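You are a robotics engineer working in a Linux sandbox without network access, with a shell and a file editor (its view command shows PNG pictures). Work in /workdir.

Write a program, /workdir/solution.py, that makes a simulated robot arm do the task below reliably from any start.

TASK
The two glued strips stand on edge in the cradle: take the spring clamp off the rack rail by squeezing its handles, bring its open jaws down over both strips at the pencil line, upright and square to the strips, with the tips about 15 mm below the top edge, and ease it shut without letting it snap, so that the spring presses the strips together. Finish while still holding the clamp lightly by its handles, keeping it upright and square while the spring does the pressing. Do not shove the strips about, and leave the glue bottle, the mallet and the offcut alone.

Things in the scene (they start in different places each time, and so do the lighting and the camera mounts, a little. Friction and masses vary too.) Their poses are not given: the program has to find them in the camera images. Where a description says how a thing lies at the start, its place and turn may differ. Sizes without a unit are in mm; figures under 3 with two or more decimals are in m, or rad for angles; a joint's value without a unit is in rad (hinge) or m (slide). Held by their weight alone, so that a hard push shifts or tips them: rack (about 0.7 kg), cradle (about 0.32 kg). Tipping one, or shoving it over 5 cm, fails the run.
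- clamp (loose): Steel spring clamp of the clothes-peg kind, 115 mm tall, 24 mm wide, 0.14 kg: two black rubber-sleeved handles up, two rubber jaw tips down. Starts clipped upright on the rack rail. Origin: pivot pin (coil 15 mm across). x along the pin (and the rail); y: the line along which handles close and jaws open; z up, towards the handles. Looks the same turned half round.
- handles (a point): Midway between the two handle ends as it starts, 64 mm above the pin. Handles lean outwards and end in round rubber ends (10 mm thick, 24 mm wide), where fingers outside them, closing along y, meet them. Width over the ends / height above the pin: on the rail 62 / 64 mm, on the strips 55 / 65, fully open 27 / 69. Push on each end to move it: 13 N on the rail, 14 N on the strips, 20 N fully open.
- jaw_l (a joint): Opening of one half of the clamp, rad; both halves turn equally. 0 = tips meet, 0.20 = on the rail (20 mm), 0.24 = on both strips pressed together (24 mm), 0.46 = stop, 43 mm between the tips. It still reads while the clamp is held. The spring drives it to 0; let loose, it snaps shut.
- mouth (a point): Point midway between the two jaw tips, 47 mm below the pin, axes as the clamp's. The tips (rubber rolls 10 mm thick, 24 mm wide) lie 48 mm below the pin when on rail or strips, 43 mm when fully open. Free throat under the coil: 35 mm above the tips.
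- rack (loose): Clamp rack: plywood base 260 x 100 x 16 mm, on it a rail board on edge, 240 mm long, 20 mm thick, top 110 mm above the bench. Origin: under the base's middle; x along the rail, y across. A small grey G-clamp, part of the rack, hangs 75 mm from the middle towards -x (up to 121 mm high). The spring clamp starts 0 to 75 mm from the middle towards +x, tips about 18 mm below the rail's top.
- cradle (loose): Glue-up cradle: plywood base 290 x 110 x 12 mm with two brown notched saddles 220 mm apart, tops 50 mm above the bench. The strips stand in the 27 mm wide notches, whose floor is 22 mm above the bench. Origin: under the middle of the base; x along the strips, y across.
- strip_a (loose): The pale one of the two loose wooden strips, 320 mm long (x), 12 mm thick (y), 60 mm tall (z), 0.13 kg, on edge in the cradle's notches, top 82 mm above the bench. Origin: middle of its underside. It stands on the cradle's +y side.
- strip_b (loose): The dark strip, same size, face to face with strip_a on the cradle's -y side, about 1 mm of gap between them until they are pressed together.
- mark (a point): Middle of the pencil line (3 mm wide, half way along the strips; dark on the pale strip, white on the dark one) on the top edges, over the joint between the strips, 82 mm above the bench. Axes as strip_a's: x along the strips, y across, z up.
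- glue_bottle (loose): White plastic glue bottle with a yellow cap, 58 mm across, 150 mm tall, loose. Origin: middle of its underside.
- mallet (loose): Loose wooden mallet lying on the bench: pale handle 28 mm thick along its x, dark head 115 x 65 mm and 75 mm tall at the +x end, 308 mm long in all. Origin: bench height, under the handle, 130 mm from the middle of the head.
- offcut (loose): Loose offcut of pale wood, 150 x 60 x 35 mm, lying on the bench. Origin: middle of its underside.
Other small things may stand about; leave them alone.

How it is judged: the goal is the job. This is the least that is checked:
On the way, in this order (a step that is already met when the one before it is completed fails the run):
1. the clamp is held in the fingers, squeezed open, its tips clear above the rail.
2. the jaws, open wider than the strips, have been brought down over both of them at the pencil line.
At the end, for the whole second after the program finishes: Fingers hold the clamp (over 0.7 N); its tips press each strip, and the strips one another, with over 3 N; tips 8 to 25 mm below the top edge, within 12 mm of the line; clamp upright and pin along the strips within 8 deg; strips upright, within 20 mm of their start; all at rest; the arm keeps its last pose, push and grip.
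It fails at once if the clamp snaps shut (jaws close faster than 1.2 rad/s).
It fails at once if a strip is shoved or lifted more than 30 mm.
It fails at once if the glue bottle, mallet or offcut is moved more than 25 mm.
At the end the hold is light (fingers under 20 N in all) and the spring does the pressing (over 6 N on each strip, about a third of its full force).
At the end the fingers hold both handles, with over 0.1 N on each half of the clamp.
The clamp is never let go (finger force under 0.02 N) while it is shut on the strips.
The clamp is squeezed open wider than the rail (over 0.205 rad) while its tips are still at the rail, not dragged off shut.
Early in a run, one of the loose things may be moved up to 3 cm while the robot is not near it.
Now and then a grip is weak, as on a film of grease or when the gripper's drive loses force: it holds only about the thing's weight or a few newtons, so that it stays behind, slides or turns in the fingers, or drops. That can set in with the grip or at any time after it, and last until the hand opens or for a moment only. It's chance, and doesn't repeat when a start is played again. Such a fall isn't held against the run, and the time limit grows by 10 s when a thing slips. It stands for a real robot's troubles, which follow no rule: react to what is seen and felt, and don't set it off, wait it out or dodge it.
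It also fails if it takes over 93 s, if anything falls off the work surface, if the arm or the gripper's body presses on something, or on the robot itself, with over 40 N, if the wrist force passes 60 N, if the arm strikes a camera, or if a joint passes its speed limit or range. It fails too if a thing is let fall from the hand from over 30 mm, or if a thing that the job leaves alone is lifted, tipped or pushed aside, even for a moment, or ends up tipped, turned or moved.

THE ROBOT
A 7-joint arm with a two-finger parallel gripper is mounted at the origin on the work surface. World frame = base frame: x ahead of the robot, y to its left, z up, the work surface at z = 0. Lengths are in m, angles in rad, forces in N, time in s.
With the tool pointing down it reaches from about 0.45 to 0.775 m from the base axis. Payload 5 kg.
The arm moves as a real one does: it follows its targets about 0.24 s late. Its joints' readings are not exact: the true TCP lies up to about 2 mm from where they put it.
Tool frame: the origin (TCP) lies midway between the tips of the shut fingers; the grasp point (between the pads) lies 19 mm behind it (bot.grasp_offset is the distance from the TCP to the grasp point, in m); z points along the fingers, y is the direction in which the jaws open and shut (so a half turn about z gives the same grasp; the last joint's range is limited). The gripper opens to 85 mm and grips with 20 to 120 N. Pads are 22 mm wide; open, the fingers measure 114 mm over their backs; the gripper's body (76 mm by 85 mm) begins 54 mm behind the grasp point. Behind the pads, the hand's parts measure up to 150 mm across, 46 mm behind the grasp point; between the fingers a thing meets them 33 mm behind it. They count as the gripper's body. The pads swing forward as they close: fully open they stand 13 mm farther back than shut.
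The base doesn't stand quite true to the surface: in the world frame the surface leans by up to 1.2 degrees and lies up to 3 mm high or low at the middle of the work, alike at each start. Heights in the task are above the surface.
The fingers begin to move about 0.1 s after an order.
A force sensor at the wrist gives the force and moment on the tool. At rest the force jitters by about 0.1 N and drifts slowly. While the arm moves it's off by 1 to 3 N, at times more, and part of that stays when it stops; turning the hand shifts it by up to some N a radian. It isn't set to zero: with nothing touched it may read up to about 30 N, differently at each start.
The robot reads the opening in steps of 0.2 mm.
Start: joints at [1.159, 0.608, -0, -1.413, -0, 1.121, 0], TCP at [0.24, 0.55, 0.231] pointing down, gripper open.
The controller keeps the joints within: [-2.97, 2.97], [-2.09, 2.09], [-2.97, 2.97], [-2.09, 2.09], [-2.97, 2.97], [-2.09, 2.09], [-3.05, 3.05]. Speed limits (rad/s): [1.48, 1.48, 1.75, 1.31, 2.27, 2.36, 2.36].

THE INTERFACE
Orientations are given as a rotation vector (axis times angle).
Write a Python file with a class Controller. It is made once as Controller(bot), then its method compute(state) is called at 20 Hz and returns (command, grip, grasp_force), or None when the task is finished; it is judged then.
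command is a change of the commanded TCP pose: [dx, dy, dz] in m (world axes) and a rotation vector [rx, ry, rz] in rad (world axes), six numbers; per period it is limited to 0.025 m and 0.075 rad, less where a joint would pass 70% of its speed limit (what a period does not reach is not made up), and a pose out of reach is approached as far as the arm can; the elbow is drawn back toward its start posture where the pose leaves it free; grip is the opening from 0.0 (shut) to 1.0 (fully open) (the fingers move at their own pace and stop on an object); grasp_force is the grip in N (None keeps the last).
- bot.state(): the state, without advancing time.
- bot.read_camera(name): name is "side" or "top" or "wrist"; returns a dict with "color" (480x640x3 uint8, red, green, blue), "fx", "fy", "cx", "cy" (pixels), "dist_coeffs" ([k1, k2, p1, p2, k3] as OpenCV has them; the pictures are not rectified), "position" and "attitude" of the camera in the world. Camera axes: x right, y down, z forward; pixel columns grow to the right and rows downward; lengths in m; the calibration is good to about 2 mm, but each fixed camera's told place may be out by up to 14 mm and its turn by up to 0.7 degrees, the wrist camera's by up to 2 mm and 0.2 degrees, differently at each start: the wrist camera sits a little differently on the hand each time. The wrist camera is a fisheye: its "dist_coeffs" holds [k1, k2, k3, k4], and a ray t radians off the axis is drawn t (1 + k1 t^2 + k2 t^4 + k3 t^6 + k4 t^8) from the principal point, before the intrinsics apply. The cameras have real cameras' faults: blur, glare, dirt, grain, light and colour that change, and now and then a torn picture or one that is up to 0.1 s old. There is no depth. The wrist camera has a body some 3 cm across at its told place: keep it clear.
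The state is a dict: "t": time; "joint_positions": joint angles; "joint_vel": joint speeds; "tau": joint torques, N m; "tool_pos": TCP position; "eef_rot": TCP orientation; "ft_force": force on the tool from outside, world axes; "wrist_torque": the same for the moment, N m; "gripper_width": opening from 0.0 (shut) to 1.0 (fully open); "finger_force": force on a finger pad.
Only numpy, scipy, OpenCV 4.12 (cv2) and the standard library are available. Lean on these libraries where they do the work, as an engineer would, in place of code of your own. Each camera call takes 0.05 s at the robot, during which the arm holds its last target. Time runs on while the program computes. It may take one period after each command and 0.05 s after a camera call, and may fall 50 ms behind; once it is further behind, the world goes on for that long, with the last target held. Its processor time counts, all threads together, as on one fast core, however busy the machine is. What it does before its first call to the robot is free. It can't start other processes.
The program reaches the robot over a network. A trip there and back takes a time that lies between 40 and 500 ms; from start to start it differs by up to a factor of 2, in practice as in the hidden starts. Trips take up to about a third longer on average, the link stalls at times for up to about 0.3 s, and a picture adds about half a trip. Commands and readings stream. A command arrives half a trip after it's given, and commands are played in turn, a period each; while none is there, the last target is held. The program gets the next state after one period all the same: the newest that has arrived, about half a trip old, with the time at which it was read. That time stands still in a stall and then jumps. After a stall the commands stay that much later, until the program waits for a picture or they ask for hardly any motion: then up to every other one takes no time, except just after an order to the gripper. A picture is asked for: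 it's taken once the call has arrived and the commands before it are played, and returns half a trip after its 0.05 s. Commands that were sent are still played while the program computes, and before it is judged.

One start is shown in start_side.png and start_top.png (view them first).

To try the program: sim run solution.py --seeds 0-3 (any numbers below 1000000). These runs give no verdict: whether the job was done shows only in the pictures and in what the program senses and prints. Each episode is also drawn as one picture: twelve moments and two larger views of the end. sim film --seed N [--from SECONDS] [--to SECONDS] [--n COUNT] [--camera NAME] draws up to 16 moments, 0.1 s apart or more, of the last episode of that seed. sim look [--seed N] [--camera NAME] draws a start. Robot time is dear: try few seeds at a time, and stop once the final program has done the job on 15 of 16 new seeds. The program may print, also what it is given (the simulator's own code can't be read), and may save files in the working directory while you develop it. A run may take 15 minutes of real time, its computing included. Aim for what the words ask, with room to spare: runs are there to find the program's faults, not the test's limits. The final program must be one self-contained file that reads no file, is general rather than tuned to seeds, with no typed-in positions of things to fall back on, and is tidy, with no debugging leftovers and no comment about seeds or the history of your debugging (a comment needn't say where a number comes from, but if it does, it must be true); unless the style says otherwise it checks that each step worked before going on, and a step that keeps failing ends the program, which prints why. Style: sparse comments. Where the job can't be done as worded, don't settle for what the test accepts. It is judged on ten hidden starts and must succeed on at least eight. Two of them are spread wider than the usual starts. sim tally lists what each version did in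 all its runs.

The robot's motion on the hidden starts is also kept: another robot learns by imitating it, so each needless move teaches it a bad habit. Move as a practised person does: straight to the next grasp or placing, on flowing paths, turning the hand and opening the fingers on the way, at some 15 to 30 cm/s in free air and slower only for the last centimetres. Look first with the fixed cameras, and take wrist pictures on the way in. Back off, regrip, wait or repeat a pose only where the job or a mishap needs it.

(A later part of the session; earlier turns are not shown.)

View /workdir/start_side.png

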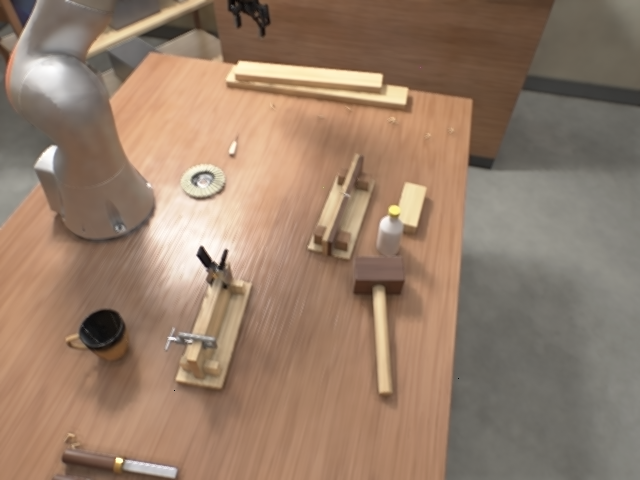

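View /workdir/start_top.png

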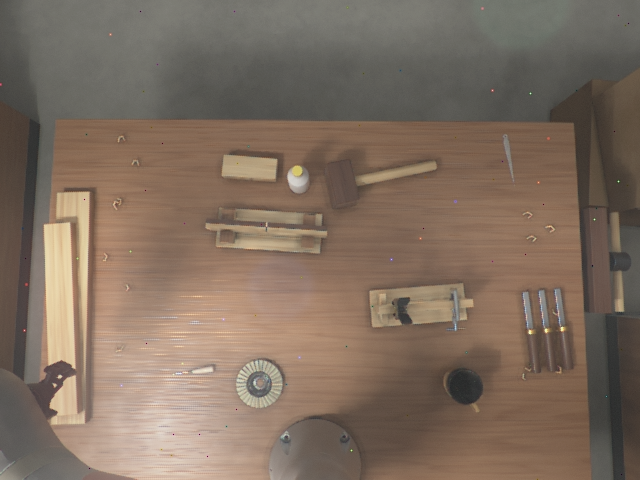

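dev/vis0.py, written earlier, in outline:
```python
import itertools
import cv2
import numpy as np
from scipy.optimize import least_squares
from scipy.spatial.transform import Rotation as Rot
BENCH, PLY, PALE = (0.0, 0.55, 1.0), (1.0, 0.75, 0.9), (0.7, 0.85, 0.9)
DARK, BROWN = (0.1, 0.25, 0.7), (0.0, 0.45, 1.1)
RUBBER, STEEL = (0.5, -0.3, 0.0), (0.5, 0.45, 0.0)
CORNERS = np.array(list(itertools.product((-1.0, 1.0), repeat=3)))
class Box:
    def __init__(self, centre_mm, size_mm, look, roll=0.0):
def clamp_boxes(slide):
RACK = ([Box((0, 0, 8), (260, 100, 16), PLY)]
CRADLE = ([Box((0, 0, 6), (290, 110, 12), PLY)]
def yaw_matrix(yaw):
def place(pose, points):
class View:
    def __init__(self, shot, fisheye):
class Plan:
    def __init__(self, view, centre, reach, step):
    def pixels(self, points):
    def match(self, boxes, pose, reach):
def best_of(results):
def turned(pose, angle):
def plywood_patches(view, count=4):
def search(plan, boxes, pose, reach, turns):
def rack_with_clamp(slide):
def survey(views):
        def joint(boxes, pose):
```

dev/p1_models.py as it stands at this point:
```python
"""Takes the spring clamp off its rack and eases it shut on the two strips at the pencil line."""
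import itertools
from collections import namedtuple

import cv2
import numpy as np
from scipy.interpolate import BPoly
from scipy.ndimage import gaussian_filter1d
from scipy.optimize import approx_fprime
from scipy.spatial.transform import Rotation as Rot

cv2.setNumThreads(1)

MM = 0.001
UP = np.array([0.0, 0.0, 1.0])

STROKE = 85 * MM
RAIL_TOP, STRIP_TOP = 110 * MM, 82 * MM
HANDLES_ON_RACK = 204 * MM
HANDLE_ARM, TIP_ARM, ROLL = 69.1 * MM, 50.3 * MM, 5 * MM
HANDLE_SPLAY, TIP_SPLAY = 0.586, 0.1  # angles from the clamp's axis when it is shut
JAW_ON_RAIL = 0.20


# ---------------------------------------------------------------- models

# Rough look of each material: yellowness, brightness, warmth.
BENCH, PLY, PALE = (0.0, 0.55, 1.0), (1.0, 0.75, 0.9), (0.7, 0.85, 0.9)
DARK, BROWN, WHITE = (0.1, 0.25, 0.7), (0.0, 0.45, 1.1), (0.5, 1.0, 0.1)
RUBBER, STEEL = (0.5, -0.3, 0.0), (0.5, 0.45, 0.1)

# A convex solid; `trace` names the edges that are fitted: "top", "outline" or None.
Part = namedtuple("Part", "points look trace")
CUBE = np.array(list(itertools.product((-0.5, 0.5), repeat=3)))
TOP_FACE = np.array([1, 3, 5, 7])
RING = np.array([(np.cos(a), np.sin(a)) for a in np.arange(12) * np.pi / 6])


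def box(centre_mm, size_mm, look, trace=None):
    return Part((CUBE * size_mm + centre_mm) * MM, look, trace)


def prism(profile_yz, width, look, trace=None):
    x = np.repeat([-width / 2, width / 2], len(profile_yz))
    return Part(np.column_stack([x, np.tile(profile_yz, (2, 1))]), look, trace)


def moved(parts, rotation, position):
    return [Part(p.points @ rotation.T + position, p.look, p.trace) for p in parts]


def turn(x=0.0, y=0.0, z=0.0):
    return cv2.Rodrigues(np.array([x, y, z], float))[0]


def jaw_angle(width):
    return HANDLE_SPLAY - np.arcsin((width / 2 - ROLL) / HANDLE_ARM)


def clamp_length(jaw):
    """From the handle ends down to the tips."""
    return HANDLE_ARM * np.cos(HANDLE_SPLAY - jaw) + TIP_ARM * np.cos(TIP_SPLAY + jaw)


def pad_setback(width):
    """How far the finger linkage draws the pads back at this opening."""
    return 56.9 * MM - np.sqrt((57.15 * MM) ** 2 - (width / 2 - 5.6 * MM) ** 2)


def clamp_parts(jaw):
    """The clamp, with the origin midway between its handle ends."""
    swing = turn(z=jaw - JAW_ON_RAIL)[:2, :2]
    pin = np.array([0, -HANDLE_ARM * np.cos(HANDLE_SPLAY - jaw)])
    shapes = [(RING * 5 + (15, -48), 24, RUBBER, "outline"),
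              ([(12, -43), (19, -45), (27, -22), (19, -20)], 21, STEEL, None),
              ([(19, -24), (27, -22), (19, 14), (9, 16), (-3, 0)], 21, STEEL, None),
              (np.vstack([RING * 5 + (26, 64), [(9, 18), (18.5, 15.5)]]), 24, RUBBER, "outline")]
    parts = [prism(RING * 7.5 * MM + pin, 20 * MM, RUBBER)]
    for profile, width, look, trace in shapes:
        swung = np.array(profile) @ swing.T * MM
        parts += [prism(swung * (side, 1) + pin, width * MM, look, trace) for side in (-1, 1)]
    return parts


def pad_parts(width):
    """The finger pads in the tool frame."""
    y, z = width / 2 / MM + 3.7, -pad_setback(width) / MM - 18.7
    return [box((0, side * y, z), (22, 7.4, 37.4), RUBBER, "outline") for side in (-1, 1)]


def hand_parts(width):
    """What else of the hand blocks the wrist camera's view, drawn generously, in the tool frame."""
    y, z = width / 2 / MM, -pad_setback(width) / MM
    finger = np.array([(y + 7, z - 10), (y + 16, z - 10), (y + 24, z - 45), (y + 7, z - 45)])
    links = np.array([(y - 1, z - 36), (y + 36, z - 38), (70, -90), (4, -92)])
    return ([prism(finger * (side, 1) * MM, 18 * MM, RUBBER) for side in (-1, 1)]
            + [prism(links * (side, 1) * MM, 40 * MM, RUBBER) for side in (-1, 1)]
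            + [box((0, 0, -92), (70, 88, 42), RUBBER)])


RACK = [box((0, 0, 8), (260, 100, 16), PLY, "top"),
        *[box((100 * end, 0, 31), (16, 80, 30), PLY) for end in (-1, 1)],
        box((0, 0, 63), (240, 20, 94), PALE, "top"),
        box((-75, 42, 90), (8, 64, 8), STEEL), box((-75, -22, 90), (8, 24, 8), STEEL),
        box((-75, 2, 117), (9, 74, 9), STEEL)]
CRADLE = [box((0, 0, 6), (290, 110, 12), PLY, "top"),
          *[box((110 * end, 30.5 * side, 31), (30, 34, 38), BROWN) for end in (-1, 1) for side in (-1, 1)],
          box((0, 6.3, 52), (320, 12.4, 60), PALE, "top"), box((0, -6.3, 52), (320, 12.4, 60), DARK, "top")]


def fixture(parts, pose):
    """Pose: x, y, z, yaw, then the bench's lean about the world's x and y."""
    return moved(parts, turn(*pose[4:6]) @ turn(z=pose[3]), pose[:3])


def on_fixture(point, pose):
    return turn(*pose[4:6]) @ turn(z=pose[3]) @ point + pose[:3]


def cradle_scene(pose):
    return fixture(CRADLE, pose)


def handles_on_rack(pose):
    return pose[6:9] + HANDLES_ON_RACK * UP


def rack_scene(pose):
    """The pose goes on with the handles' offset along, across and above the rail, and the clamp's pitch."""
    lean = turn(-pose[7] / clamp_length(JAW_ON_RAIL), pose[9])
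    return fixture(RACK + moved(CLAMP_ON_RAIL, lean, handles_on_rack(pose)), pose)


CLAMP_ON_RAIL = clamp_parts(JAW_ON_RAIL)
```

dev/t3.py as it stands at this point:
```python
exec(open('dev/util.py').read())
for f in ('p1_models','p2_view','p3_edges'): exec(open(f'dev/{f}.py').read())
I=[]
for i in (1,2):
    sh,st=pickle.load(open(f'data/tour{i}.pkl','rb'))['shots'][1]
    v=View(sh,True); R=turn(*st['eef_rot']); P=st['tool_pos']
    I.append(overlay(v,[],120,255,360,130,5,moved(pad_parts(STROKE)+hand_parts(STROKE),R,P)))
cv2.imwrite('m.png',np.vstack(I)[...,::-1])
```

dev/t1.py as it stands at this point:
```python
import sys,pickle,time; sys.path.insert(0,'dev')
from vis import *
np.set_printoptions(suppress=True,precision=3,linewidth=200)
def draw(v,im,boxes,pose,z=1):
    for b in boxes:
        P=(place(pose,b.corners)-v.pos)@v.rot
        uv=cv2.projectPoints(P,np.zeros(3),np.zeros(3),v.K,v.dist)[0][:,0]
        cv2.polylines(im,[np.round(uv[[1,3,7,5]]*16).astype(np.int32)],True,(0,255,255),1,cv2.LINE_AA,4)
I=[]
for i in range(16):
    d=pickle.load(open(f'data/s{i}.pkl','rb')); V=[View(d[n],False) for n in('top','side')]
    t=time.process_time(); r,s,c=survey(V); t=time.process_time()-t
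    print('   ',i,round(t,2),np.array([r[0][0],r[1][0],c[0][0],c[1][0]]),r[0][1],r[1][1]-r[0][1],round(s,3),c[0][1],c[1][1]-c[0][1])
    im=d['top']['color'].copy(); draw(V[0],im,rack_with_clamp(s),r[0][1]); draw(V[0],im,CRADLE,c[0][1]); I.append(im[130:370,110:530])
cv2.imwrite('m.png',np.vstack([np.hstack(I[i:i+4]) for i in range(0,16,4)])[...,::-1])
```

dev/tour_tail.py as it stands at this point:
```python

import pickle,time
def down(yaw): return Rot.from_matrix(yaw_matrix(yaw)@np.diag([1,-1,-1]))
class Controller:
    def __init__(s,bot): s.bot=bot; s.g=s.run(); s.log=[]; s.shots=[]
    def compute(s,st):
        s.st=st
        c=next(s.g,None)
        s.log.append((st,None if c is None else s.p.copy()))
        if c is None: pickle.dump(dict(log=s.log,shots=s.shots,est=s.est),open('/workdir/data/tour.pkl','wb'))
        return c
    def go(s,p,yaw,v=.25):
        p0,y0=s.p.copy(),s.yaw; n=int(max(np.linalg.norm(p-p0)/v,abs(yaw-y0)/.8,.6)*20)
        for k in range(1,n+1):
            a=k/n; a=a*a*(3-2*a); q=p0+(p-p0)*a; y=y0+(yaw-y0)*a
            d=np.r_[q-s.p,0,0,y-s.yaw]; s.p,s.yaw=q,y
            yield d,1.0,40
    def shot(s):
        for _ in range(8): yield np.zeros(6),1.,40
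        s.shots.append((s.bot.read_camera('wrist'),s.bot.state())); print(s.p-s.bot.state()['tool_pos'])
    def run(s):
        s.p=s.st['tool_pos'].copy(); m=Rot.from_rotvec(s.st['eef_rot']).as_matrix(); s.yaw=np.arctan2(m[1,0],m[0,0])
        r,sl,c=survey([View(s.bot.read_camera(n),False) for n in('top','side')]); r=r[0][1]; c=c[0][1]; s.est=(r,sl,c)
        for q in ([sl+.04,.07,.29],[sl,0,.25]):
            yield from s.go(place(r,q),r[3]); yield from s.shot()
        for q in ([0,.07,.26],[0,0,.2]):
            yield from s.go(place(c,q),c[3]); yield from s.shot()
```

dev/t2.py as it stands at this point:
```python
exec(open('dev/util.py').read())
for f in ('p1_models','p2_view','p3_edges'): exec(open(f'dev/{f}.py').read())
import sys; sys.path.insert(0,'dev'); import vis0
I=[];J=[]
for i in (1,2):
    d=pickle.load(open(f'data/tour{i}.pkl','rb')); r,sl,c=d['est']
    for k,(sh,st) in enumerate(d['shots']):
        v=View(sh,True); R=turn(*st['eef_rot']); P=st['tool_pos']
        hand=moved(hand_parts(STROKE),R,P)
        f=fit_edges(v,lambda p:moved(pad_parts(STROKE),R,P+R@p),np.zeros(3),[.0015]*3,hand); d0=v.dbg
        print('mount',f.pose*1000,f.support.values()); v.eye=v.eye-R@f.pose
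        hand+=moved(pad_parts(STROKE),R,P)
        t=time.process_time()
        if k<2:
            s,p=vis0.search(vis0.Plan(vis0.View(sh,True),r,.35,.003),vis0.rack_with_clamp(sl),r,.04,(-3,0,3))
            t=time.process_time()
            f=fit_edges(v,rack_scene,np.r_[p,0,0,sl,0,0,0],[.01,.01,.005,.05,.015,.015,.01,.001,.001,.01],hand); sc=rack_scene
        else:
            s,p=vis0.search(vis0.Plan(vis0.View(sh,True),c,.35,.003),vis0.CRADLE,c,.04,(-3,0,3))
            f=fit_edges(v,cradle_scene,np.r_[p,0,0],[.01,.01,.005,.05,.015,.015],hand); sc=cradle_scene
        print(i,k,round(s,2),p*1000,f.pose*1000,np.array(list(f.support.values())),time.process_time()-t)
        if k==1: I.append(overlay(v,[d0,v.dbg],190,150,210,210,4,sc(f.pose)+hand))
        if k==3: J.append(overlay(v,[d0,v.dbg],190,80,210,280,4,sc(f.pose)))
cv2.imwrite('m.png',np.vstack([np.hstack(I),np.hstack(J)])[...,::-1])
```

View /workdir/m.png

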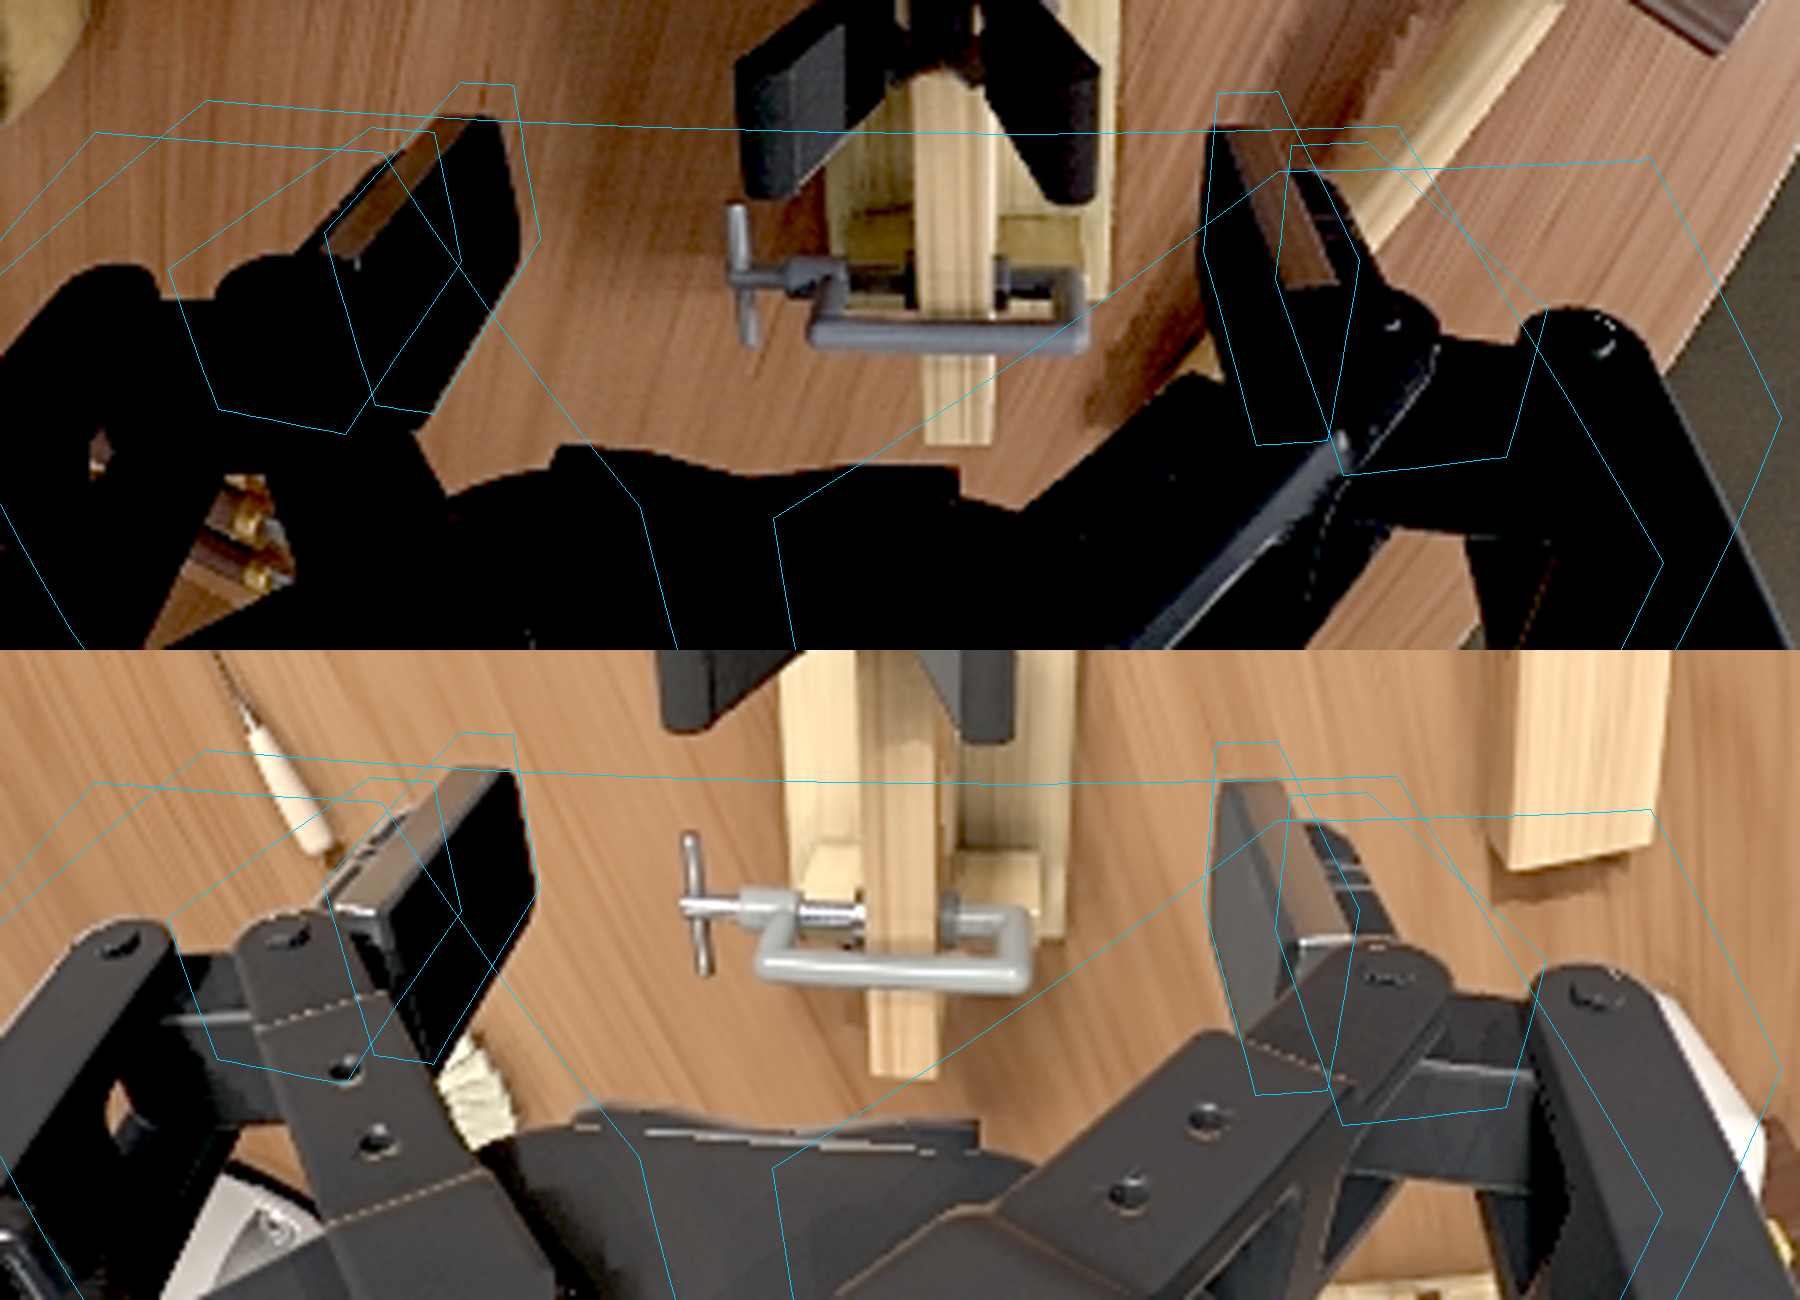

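```bash
cd /workdir; python3 - <<'E'
s=open('dev/p1_models.py').read()
a=s.index('    finger = np'); b=s.index('\n\nRACK =')
s=s[:a]+'''    finger = np.array([(y + 7, z - 14), (y + 13, z - 16), (y + 15, z - 40), (y + 7, z - 40)])
    links = np.array([(y + 1, z - 41), (y + 30, z - 40), (64, -88), (13, -88)])
    return ([prism(finger * (side, 1) * MM, 15 * MM, RUBBER) for side in (-1, 1)]
            + [prism(links * (side, 1) * MM, 30 * MM, RUBBER) for side in (-1, 1)]
            + [box((0, 0, -97), (42, 80, 48), RUBBER)])
'''+s[b:]
open('dev/p1_models.py','w').write(s)
E
cat > dev/t3.py <<'E'
exec(open('dev/util.py').read())
for f in ('p1_models','p2_view','p3_edges'): exec(open(f'dev/{f}.py').read())
I=[];A=[]
for i in range(16):
    d=pickle.load(open(f'data/s{i}.pkl','rb')); sh,st=d['wrist'],d['st']
    v=View(sh,True); R=turn(*st['eef_rot']); P=st['tool_pos']
    hand=moved(hand_parts(STROKE),R,P)
    f=fit_edges(v,lambda p:moved(pad_parts(STROKE),R@turn(z=p[3]),P+R@p[:3]),[-.003,0,0,0],[.002]*3+[.01],hand)
    print(i,f.pose*1000,f.support.values()); A.append(f.pose*1000)
    if i<8: I.append(overlay(v,[v.dbg],175,265,230,95,4,hand))
print(np.mean(A,0),np.std(A,0))
cv2.imwrite('m.png',np.vstack([np.hstack(I[i:i+2]) for i in range(0,8,2)])[...,::-1])
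E
python3 dev/t3.py
```

View /workdir/m.png

```text
0 [-3.81  1.17 -2.36 -0.38] dict_values([np.float64(0.8648648648648649)])
1 [-3.51 -0.81 -2.21 -0.72] dict_values([np.float64(0.8717948717948718)])
2 [-4.07  0.94 -1.56  3.86] dict_values([np.float64(0.9230769230769231)])
3 [-2.74  0.61 -2.31  0.2 ] dict_values([np.float64(0.8974358974358975)])
4 [-2.28  0.54 -0.21  0.99] dict_values([np.float64(0.8863636363636364)])
5 [-1.34  0.98 -0.78  1.72] dict_values([np.float64(0.8666666666666667)])
6 [-2.68  1.27 -3.28 -0.09] dict_values([np.float64(0.8947368421052632)])
7 [-2.94  0.03 -1.95 -1.59] dict_values([np.float64(0.8974358974358975)])
8 [-3.47 -0.04 -1.9   0.07] dict_values([np.float64(0.8974358974358975)])
9 [-2.84  1.42 -2.13  1.95] dict_values([np.float64(0.875)])
10 [-3.87 -0.69 -0.87  0.53] dict_values([np.float64(0.9210526315789473)])
11 [-4.27  1.12 -1.03  4.03] dict_values([np.float64(0.8974358974358975)])
12 [-2.08  0.36 -3.    1.09] dict_values([np.float64(0.825)])
13 [-2.78  1.65 -2.5   2.25] dict_values([np.float64(0.925)])
14 [-3.55  1.09 -2.06 -0.12] dict_values([np.float64(0.8974358974358975)])
15 [-2.51 -1.18 -2.86  0.  ] dict_values([np.float64(0.8)])
[-3.05  0.53 -1.94  0.86] [0.77 0.82 0.83 1.52]
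```

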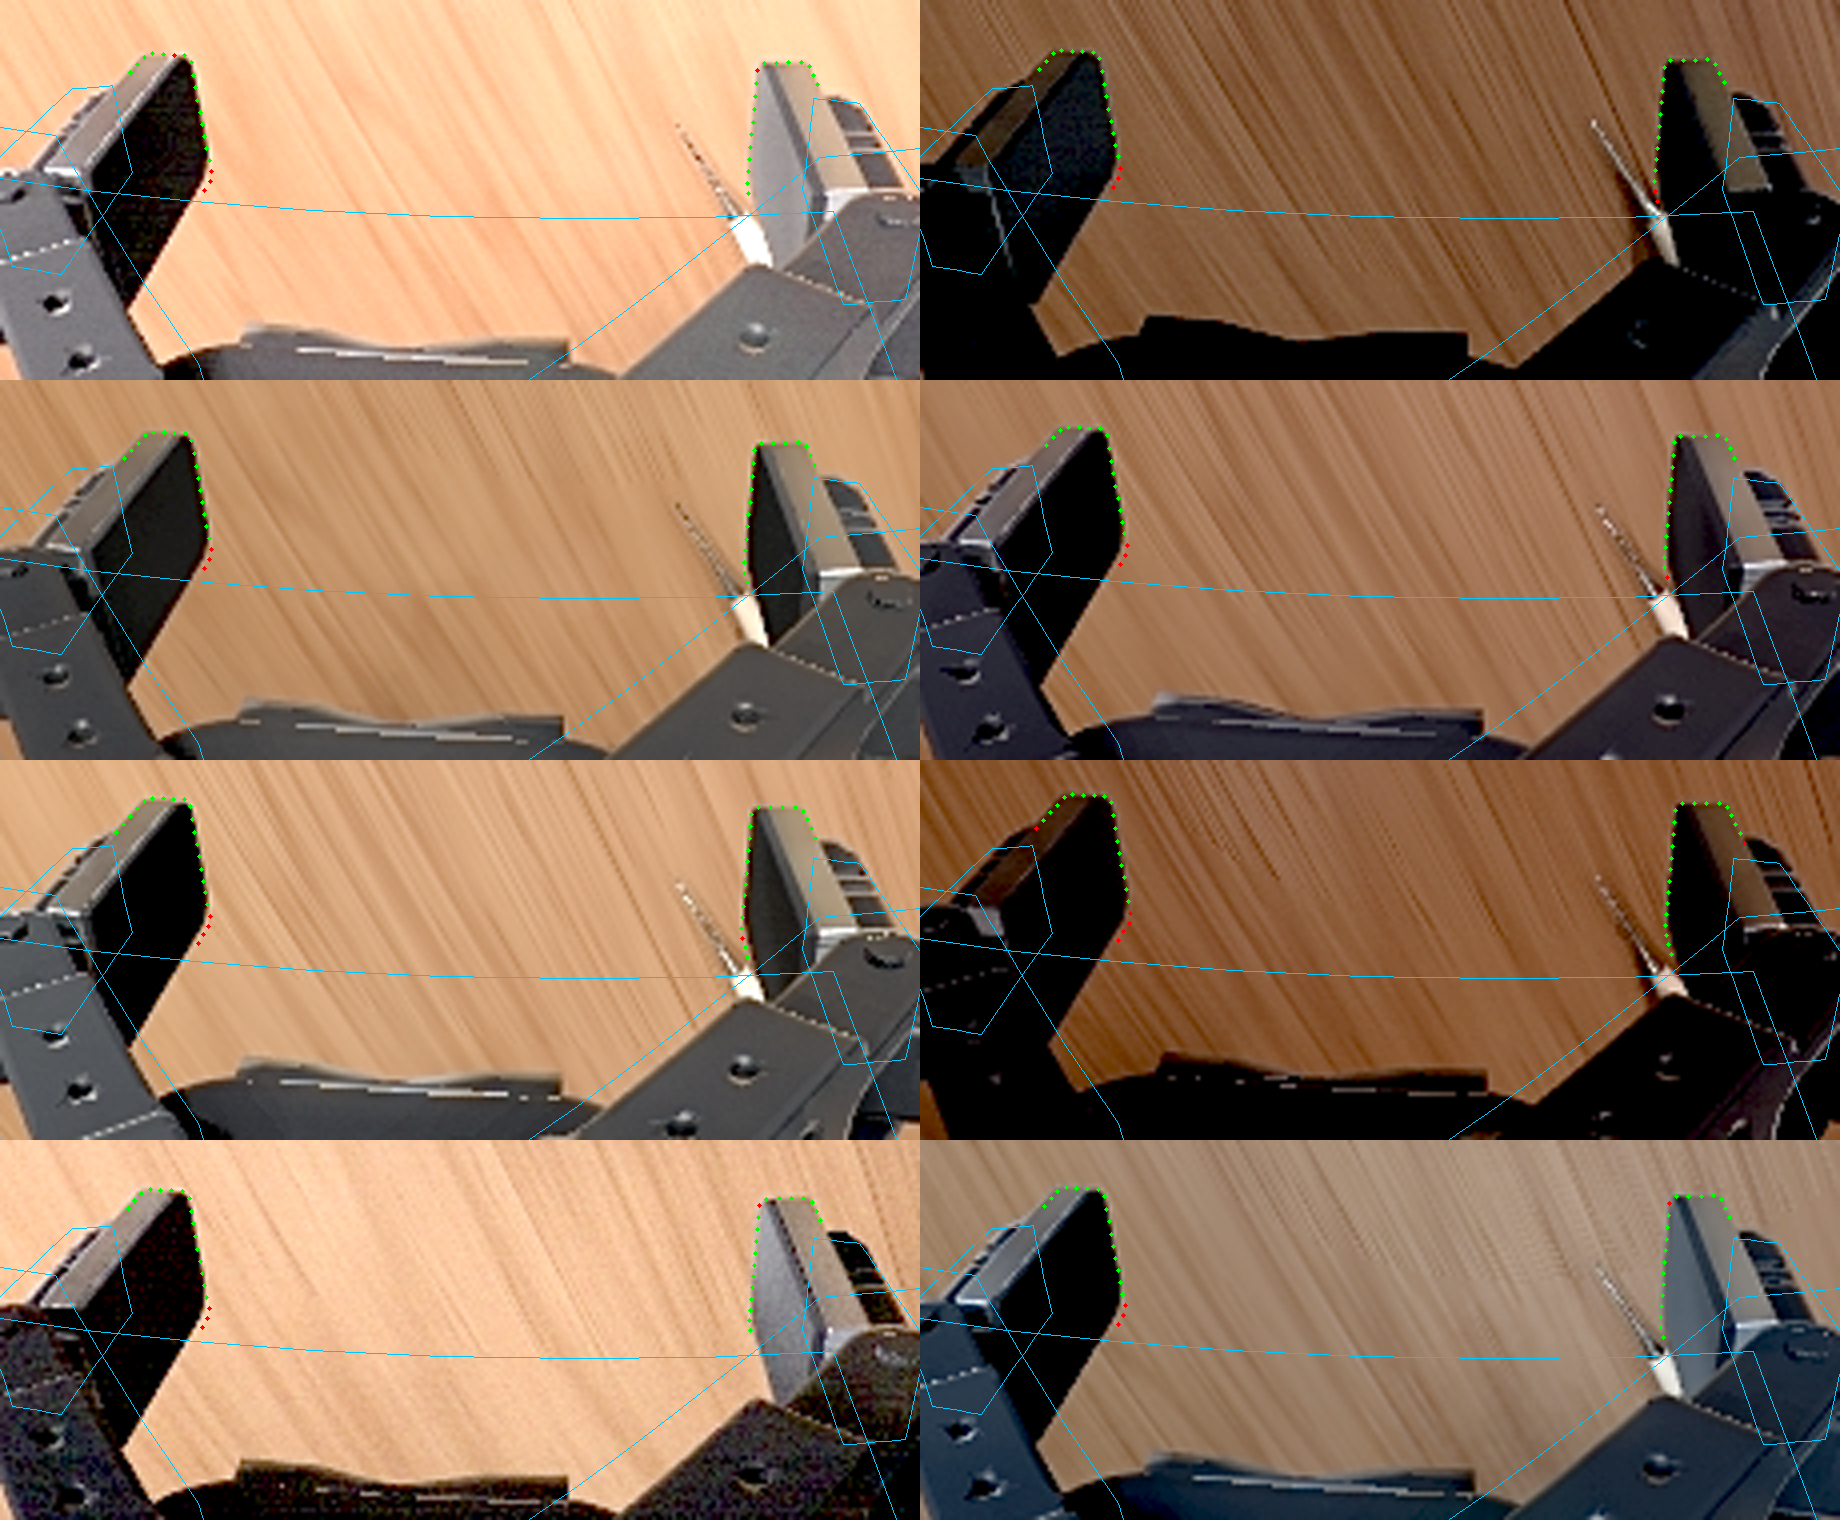

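```bash
cd /workdir; sed -i 's/box((0, 0, -97), (42, 80, 48), RUBBER)/box((0, 0, -108), (42, 80, 40), RUBBER)/' dev/p1_models.py
python3 - <<'E'
s=open('dev/tour_tail.py').read()
s=s[:s.index('        for q in ([sl+')]+'''        for q,a in (([sl,0,.245],1.3),([sl,0,.30],0),([sl,0,.245],-1.5),([sl,0,.245],-3.1)):
            yield from s.go(place(r,q),r[3]+a); yield from s.shot()
        for q,a in (([0,0,.26],-3.1),([0,0,.14],-3.1),([0,0,.16],-1.5),([-.02,0,.14],0)):
            yield from s.go(place(c,q),c[3]+a); yield from s.shot()
'''
open('dev/tour.py','w').write(open('dev/vis0.py').read()+s)
E
sim run dev/tour.py --seeds 2 | head -3; mv data/tour.pkl data/cal2.pkl
cat > dev/t4.py <<'E'
exec(open('dev/util.py').read())
for f in ('p1_models','p2_view','p3_edges'): exec(open(f'dev/{f}.py').read())
import sys; sys.path.insert(0,'dev'); import vis0
from scipy.optimize import least_squares
obs=[];last={}
for name,nr in (('tour2',2),('cal2',4)):
    d=pickle.load(open(f'data/{name}.pkl','rb')); r,sl,c=d['est']
    for k,(sh,st) in enumerate(d['shots']):
        v=View(sh,True); R=turn(*st['eef_rot']); P=st['tool_pos']
        hand=moved(hand_parts(STROKE)+pad_parts(STROKE),R,P)
        if k<nr:
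            s,p=vis0.search(vis0.Plan(vis0.View(sh,True),r,.35,.003),vis0.rack_with_clamp(sl),r,.04,(-3,0,3))
            f=fit_edges(v,rack_scene,last.get(0,np.r_[p,0,0,sl,0,0,0]),[.01,.01,.005,.05,.015,.015,.01,.001,.001,.01],hand); o=0
        else:
            s,p=vis0.search(vis0.Plan(vis0.View(sh,True),c,.35,.003),vis0.CRADLE,c,.04,(-3,0,3))
            f=fit_edges(v,cradle_scene,last.get(1,np.r_[p,0,0]),[.01,.01,.005,.05,.015,.015],hand); o=1
        last.setdefault(o,f.pose)
        print(name,k,f.pose*1000,np.array(list(f.support.values())))
        sc=(rack_scene,cradle_scene)[o]
        fit_edges(v,sc,f.pose,np.ones(len(f.pose))*1e-9,hand,(2,)); px,n,off,ok=v.dbg
        a,b,shr,_=edge_samples(v,sc(f.pose),hand)
        obs.append((v,v.eye.copy(),v.axes.copy(),v.K.copy(),R,o,a[ok],b[ok],shr[ok],(px+n*off[:,None])[ok],n[ok]))
def res(x,intr):
    pts=[np.vstack([p.points for p in s]) for s in (rack_scene(x[:10]),cradle_scene(x[10:16]))];out=[x[22:25]*(1e-3 if intr else 1e4)]
    for v,e,A,K,R,o,a,b,s,px,n in obs:
        v.eye=e+R@x[16:19]; v.axes=R@turn(*x[19:22])@R.T@A; v.K=K.copy(); v.K[:2,:2]*=1+x[22]; v.K[:2,2]+=x[23:25]*1000
        out.append(((v.project(pts[o][a]+s*(pts[o][b]-pts[o][a]))-px)*n).sum(1))
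    return np.concatenate(out)
for intr in (0,1):
    r=least_squares(res,np.r_[last[0],last[1],np.zeros(9)],args=(intr,),loss='soft_l1',f_scale=.5,x_scale=.001)
    x=r.x*1000; print(r.fun.std(),'\nrack',x[:10],'\ncradle',x[10:16],'\nmount',x[16:22],'intr',x[22:])
E
python3 dev/t4.py
```

```text
seed 2: ran (22.52 s, 0.76 s of it while the program computed)
  peaks (forces smoothed over 0.04 s; joint_speed as a share of its limit): {'wrist_N': 1.87, 'joint_speed': 0.69}
  printed:
tour2 0 [ 533.17  304.63   -4.86 1238.66  -13.78  -20.58   47.29    0.25   -0.01    0.46] [1.   0.96 0.   0.84]
tour2 1 [ 533.12  303.86   -5.15 1241.72   -9.78  -22.76   49.61    0.33    0.31    0.6 ] [1.   0.95 0.   0.73]
tour2 2 [ 581.8  -245.4    -2.31 1197.74   -8.4   -21.54] [1.   0.   0.98 1.  ]
tour2 3 [ 581.8  -245.16   -2.44 1198.02  -12.13  -29.42] [1.   0.   0.96 0.93]
cal2 0 [ 535.66  306.16   -5.3  1240.35   -5.91  -22.13   50.51    0.12    0.37   -0.74] [1.   1.   0.   0.66]
cal2 1 [ 533.3   303.77   -5.14 1241.05  -13.4   -21.13   48.63    0.38    0.16   -0.  ] [1.   1.   0.   0.88]
cal2 2 [ 530.23  306.08   -5.52 1243.44  -12.08  -25.59   50.38    0.36    0.25   -0.3 ] [1.   1.   0.   0.86]
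cal2 3 [ 532.57  309.38   -5.64 1240.67   -7.2   -21.26   51.44    0.25    0.34   -0.27] [1.   0.95 0.   0.95]
cal2 4 [ 581.32 -240.13   -2.65 1197.8    -8.3   -22.77] [1.   0.   0.88 0.98]
cal2 5 [ 581.54 -239.74   -2.59 1198.21   -7.22  -26.34] [1.   0.   0.99 0.91]
cal2 6 [ 579.36 -242.53   -0.62 1199.16  -16.98  -33.69] [1.   0.   0.94 1.  ]
cal2 7 [ 581.85 -244.62   -2.61 1197.8   -13.39  -31.  ] [1.   0.   0.93 0.87]
0.4016092024997144 
rack [ 533.23  306.68 3866.37 1245.46   -9.98  -21.75   49.96    0.2     1.64   -3.76] 
cradle [ 582.02 -242.46 3871.4  1202.04   -9.28  -27.95] 
mount [    3.83    -0.68 -3872.37     1.95    -2.9     -4.25] intr [-0.   -0.   -0.01]
0.40061328627763015 
rack [ 533.23  306.65 3826.1  1245.77  -10.95  -21.31   49.76    0.23    1.12   -4.82] 
cradle [ 582.01 -242.47 3830.91 1202.18   -8.54  -28.02] 
mount [    3.72    -0.74 -3830.45     3.87     4.6     -3.92] intr [-4.52 -0.51 -2.06]
```

```bash
cd /workdir; sed -i 's/P+R@p),np.zeros(3),\[.0015\]\*3/P+R@p),[-.003,0,-.002],[.002]*3/' dev/t2.py; python3 dev/t2.py | grep -v mount; python3 - <<'E'
import pickle,numpy as np
np.set_printoptions(suppress=True,precision=1,linewidth=200)
d=pickle.load(open('/workdir/data/tour2.pkl','rb'))
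for st,p in d['log'][22:62]: print(round(st['t'],3),(p-st['tool_pos'])*1000,st['ft_force'])
E
```

View /workdir/m.png

```text
1 0 0.5 [ 590.61 -224.77    0.   1876.23] [ 593.96 -218.18   -2.87 1927.38   -1.6   -15.79   30.23    0.76   -0.09    1.12] [1.   0.88 0.   0.77] 0.03584912100000004
1 1 0.74 [ 595.71 -224.45    0.   1928.59] [ 594.72 -217.44   -2.49 1928.76   -1.67  -14.62   31.7     0.95   -0.07    5.04] [1.  1.  0.  0.8] 0.03789956399999994
1 2 0.61 [ 606.26  288.65    0.   1466.08] [ 609.58  289.27   -6.06 1451.12   -7.96  -21.64] [1. 0. 1. 1.] 0.05777466600000003
1 3 0.63 [ 608.5   289.03    0.   1466.08] [ 610.6   289.04   -6.64 1450.94  -10.77  -25.99] [1. 0. 1. 1.] 0.06816645799999987
2 0 0.64 [ 529.92  307.08    0.   1204.28] [ 534.2   308.28   -5.71 1239.67  -12.1   -20.94   47.86    0.22   -0.04   -1.09] [1.   0.97 0.   0.8 ] 0.03590779100000008
2 1 0.69 [ 532.72  309.76    0.   1256.64] [ 533.96  307.38   -6.64 1241.58   -8.55  -21.06   49.74    0.42    0.18    0.55] [1.   0.92 0.   0.74] 0.03614448200000009
2 2 0.75 [ 581.69 -242.59    0.   1213.  ] [ 582.19 -242.12   -3.66 1197.79   -8.62  -21.71] [1.   0.   0.97 1.  ] 0.0618397209999999
2 3 0.75 [ 581.88 -242.53    0.   1213.  ] [ 582.96 -241.5    -4.13 1198.09  -12.48  -27.31] [1.   0.   0.97 0.95] 0.06682479800000007
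2.342 [103.4 -56.1  23.3] [ 0.1 -1.8 -7.4]
2.392 [ 89.7 -48.9  20.2] [-0.9 -1.7 -7.2]
2.442 [ 75.2 -41.3  17. ] [-0.7 -2.2 -7.5]
2.492 [ 61.6 -34.1  13.9] [ 0.1 -2.3 -7.3]
2.542 [ 49.  -27.3  11.1] [ 0.8 -2.4 -6.6]
2.592 [ 37.6 -21.2   8.5] [ 1.1 -2.1 -6.7]
2.642 [ 27.8 -15.8   6.3] [ 1.  -2.9 -7.6]
2.692 [ 19.6 -11.3   4.5] [ 0.9 -2.9 -7.4]
2.742 [13.4 -7.8  3.1] [ 1.7 -2.  -7.8]
2.792 [ 8.9 -5.2  2.1] [ 0.9 -2.6 -8.1]
2.842 [ 7.  -4.6  0.6] [ 0.4 -2.3 -7.9]
3.225 [ 4.2 -4.5 -2.9] [-0.1 -2.1 -7.3]
3.275 [ 8.6 -9.4 -6.2] [-0.1 -2.1 -7.5]
3.325 [ 14.1 -15.5 -10.4] [ 0.  -2.1 -7.2]
3.375 [ 20.4 -22.5 -15. ] [ 0.  -2.  -7.2]
3.425 [ 27.1 -29.8 -20. ] [ 0.1 -2.1 -7.2]
3.475 [ 33.7 -37.2 -24.9] [-0.3 -1.7 -7. ]
3.525 [ 39.7 -43.7 -29.3] [-0.3 -1.6 -6.7]
3.575 [ 44.3 -48.8 -32.7] [-0.6 -0.8 -6.5]
3.625 [ 46.8 -51.7 -34.6] [-1.3 -1.6 -6.7]
3.675 [ 46.9 -51.9 -34.7] [-1.4 -1.9 -6.4]
3.725 [ 44.1 -48.8 -32.6] [-1.4 -1.6 -6.4]
3.775 [ 39.3 -43.7 -29.1] [-1.4 -0.4 -6.6]
3.825 [ 33.9 -37.9 -25.2] [-0.6 -1.1 -6.9]
3.875 [ 28.2 -31.6 -21. ] [-0.6 -1.2 -6.4]
3.925 [ 22.4 -25.3 -16.8] [ 0.2 -1.4 -6.9]
3.975 [ 17.  -19.3 -12.8] [ 0.4 -1.6 -7.8]
4.025 [ 12.2 -14.   -9.2] [ 1.3 -2.9 -8.6]
4.075 [ 8.4 -9.6 -6.4] [ 1.7 -3.  -8.3]
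4.125 [ 5.7 -6.5 -4.3] [-0.2 -2.9 -7.7]
4.175 [ 3.7 -5.1 -2.8] [-0.8 -2.3 -7.5]
4.558 [-0.1 -3.4 -0. ] [ 0.2 -1.5 -7. ]
4.608 [-0.3 -7.3  0.1] [ 0.1 -1.7 -6.9]
4.658 [ -0.7 -12.7   0.2] [ 0.1 -1.6 -6.9]
4.708 [ -1.1 -19.5   0.3] [ 0.1 -1.7 -6.9]
4.758 [ -1.6 -27.6   0.5] [ 0.2 -1.6 -7. ]
4.808 [ -2.1 -36.9   0.6] [ 0.3 -1.2 -7.2]
4.858 [ -2.7 -47.2   0.8] [ 0.4 -1.2 -7.2]
4.908 [ -3.3 -57.9   1. ] [-0.  -1.2 -7.5]
4.958 [ -3.8 -68.7   1.3] [-0.5 -1.1 -7.7]
```

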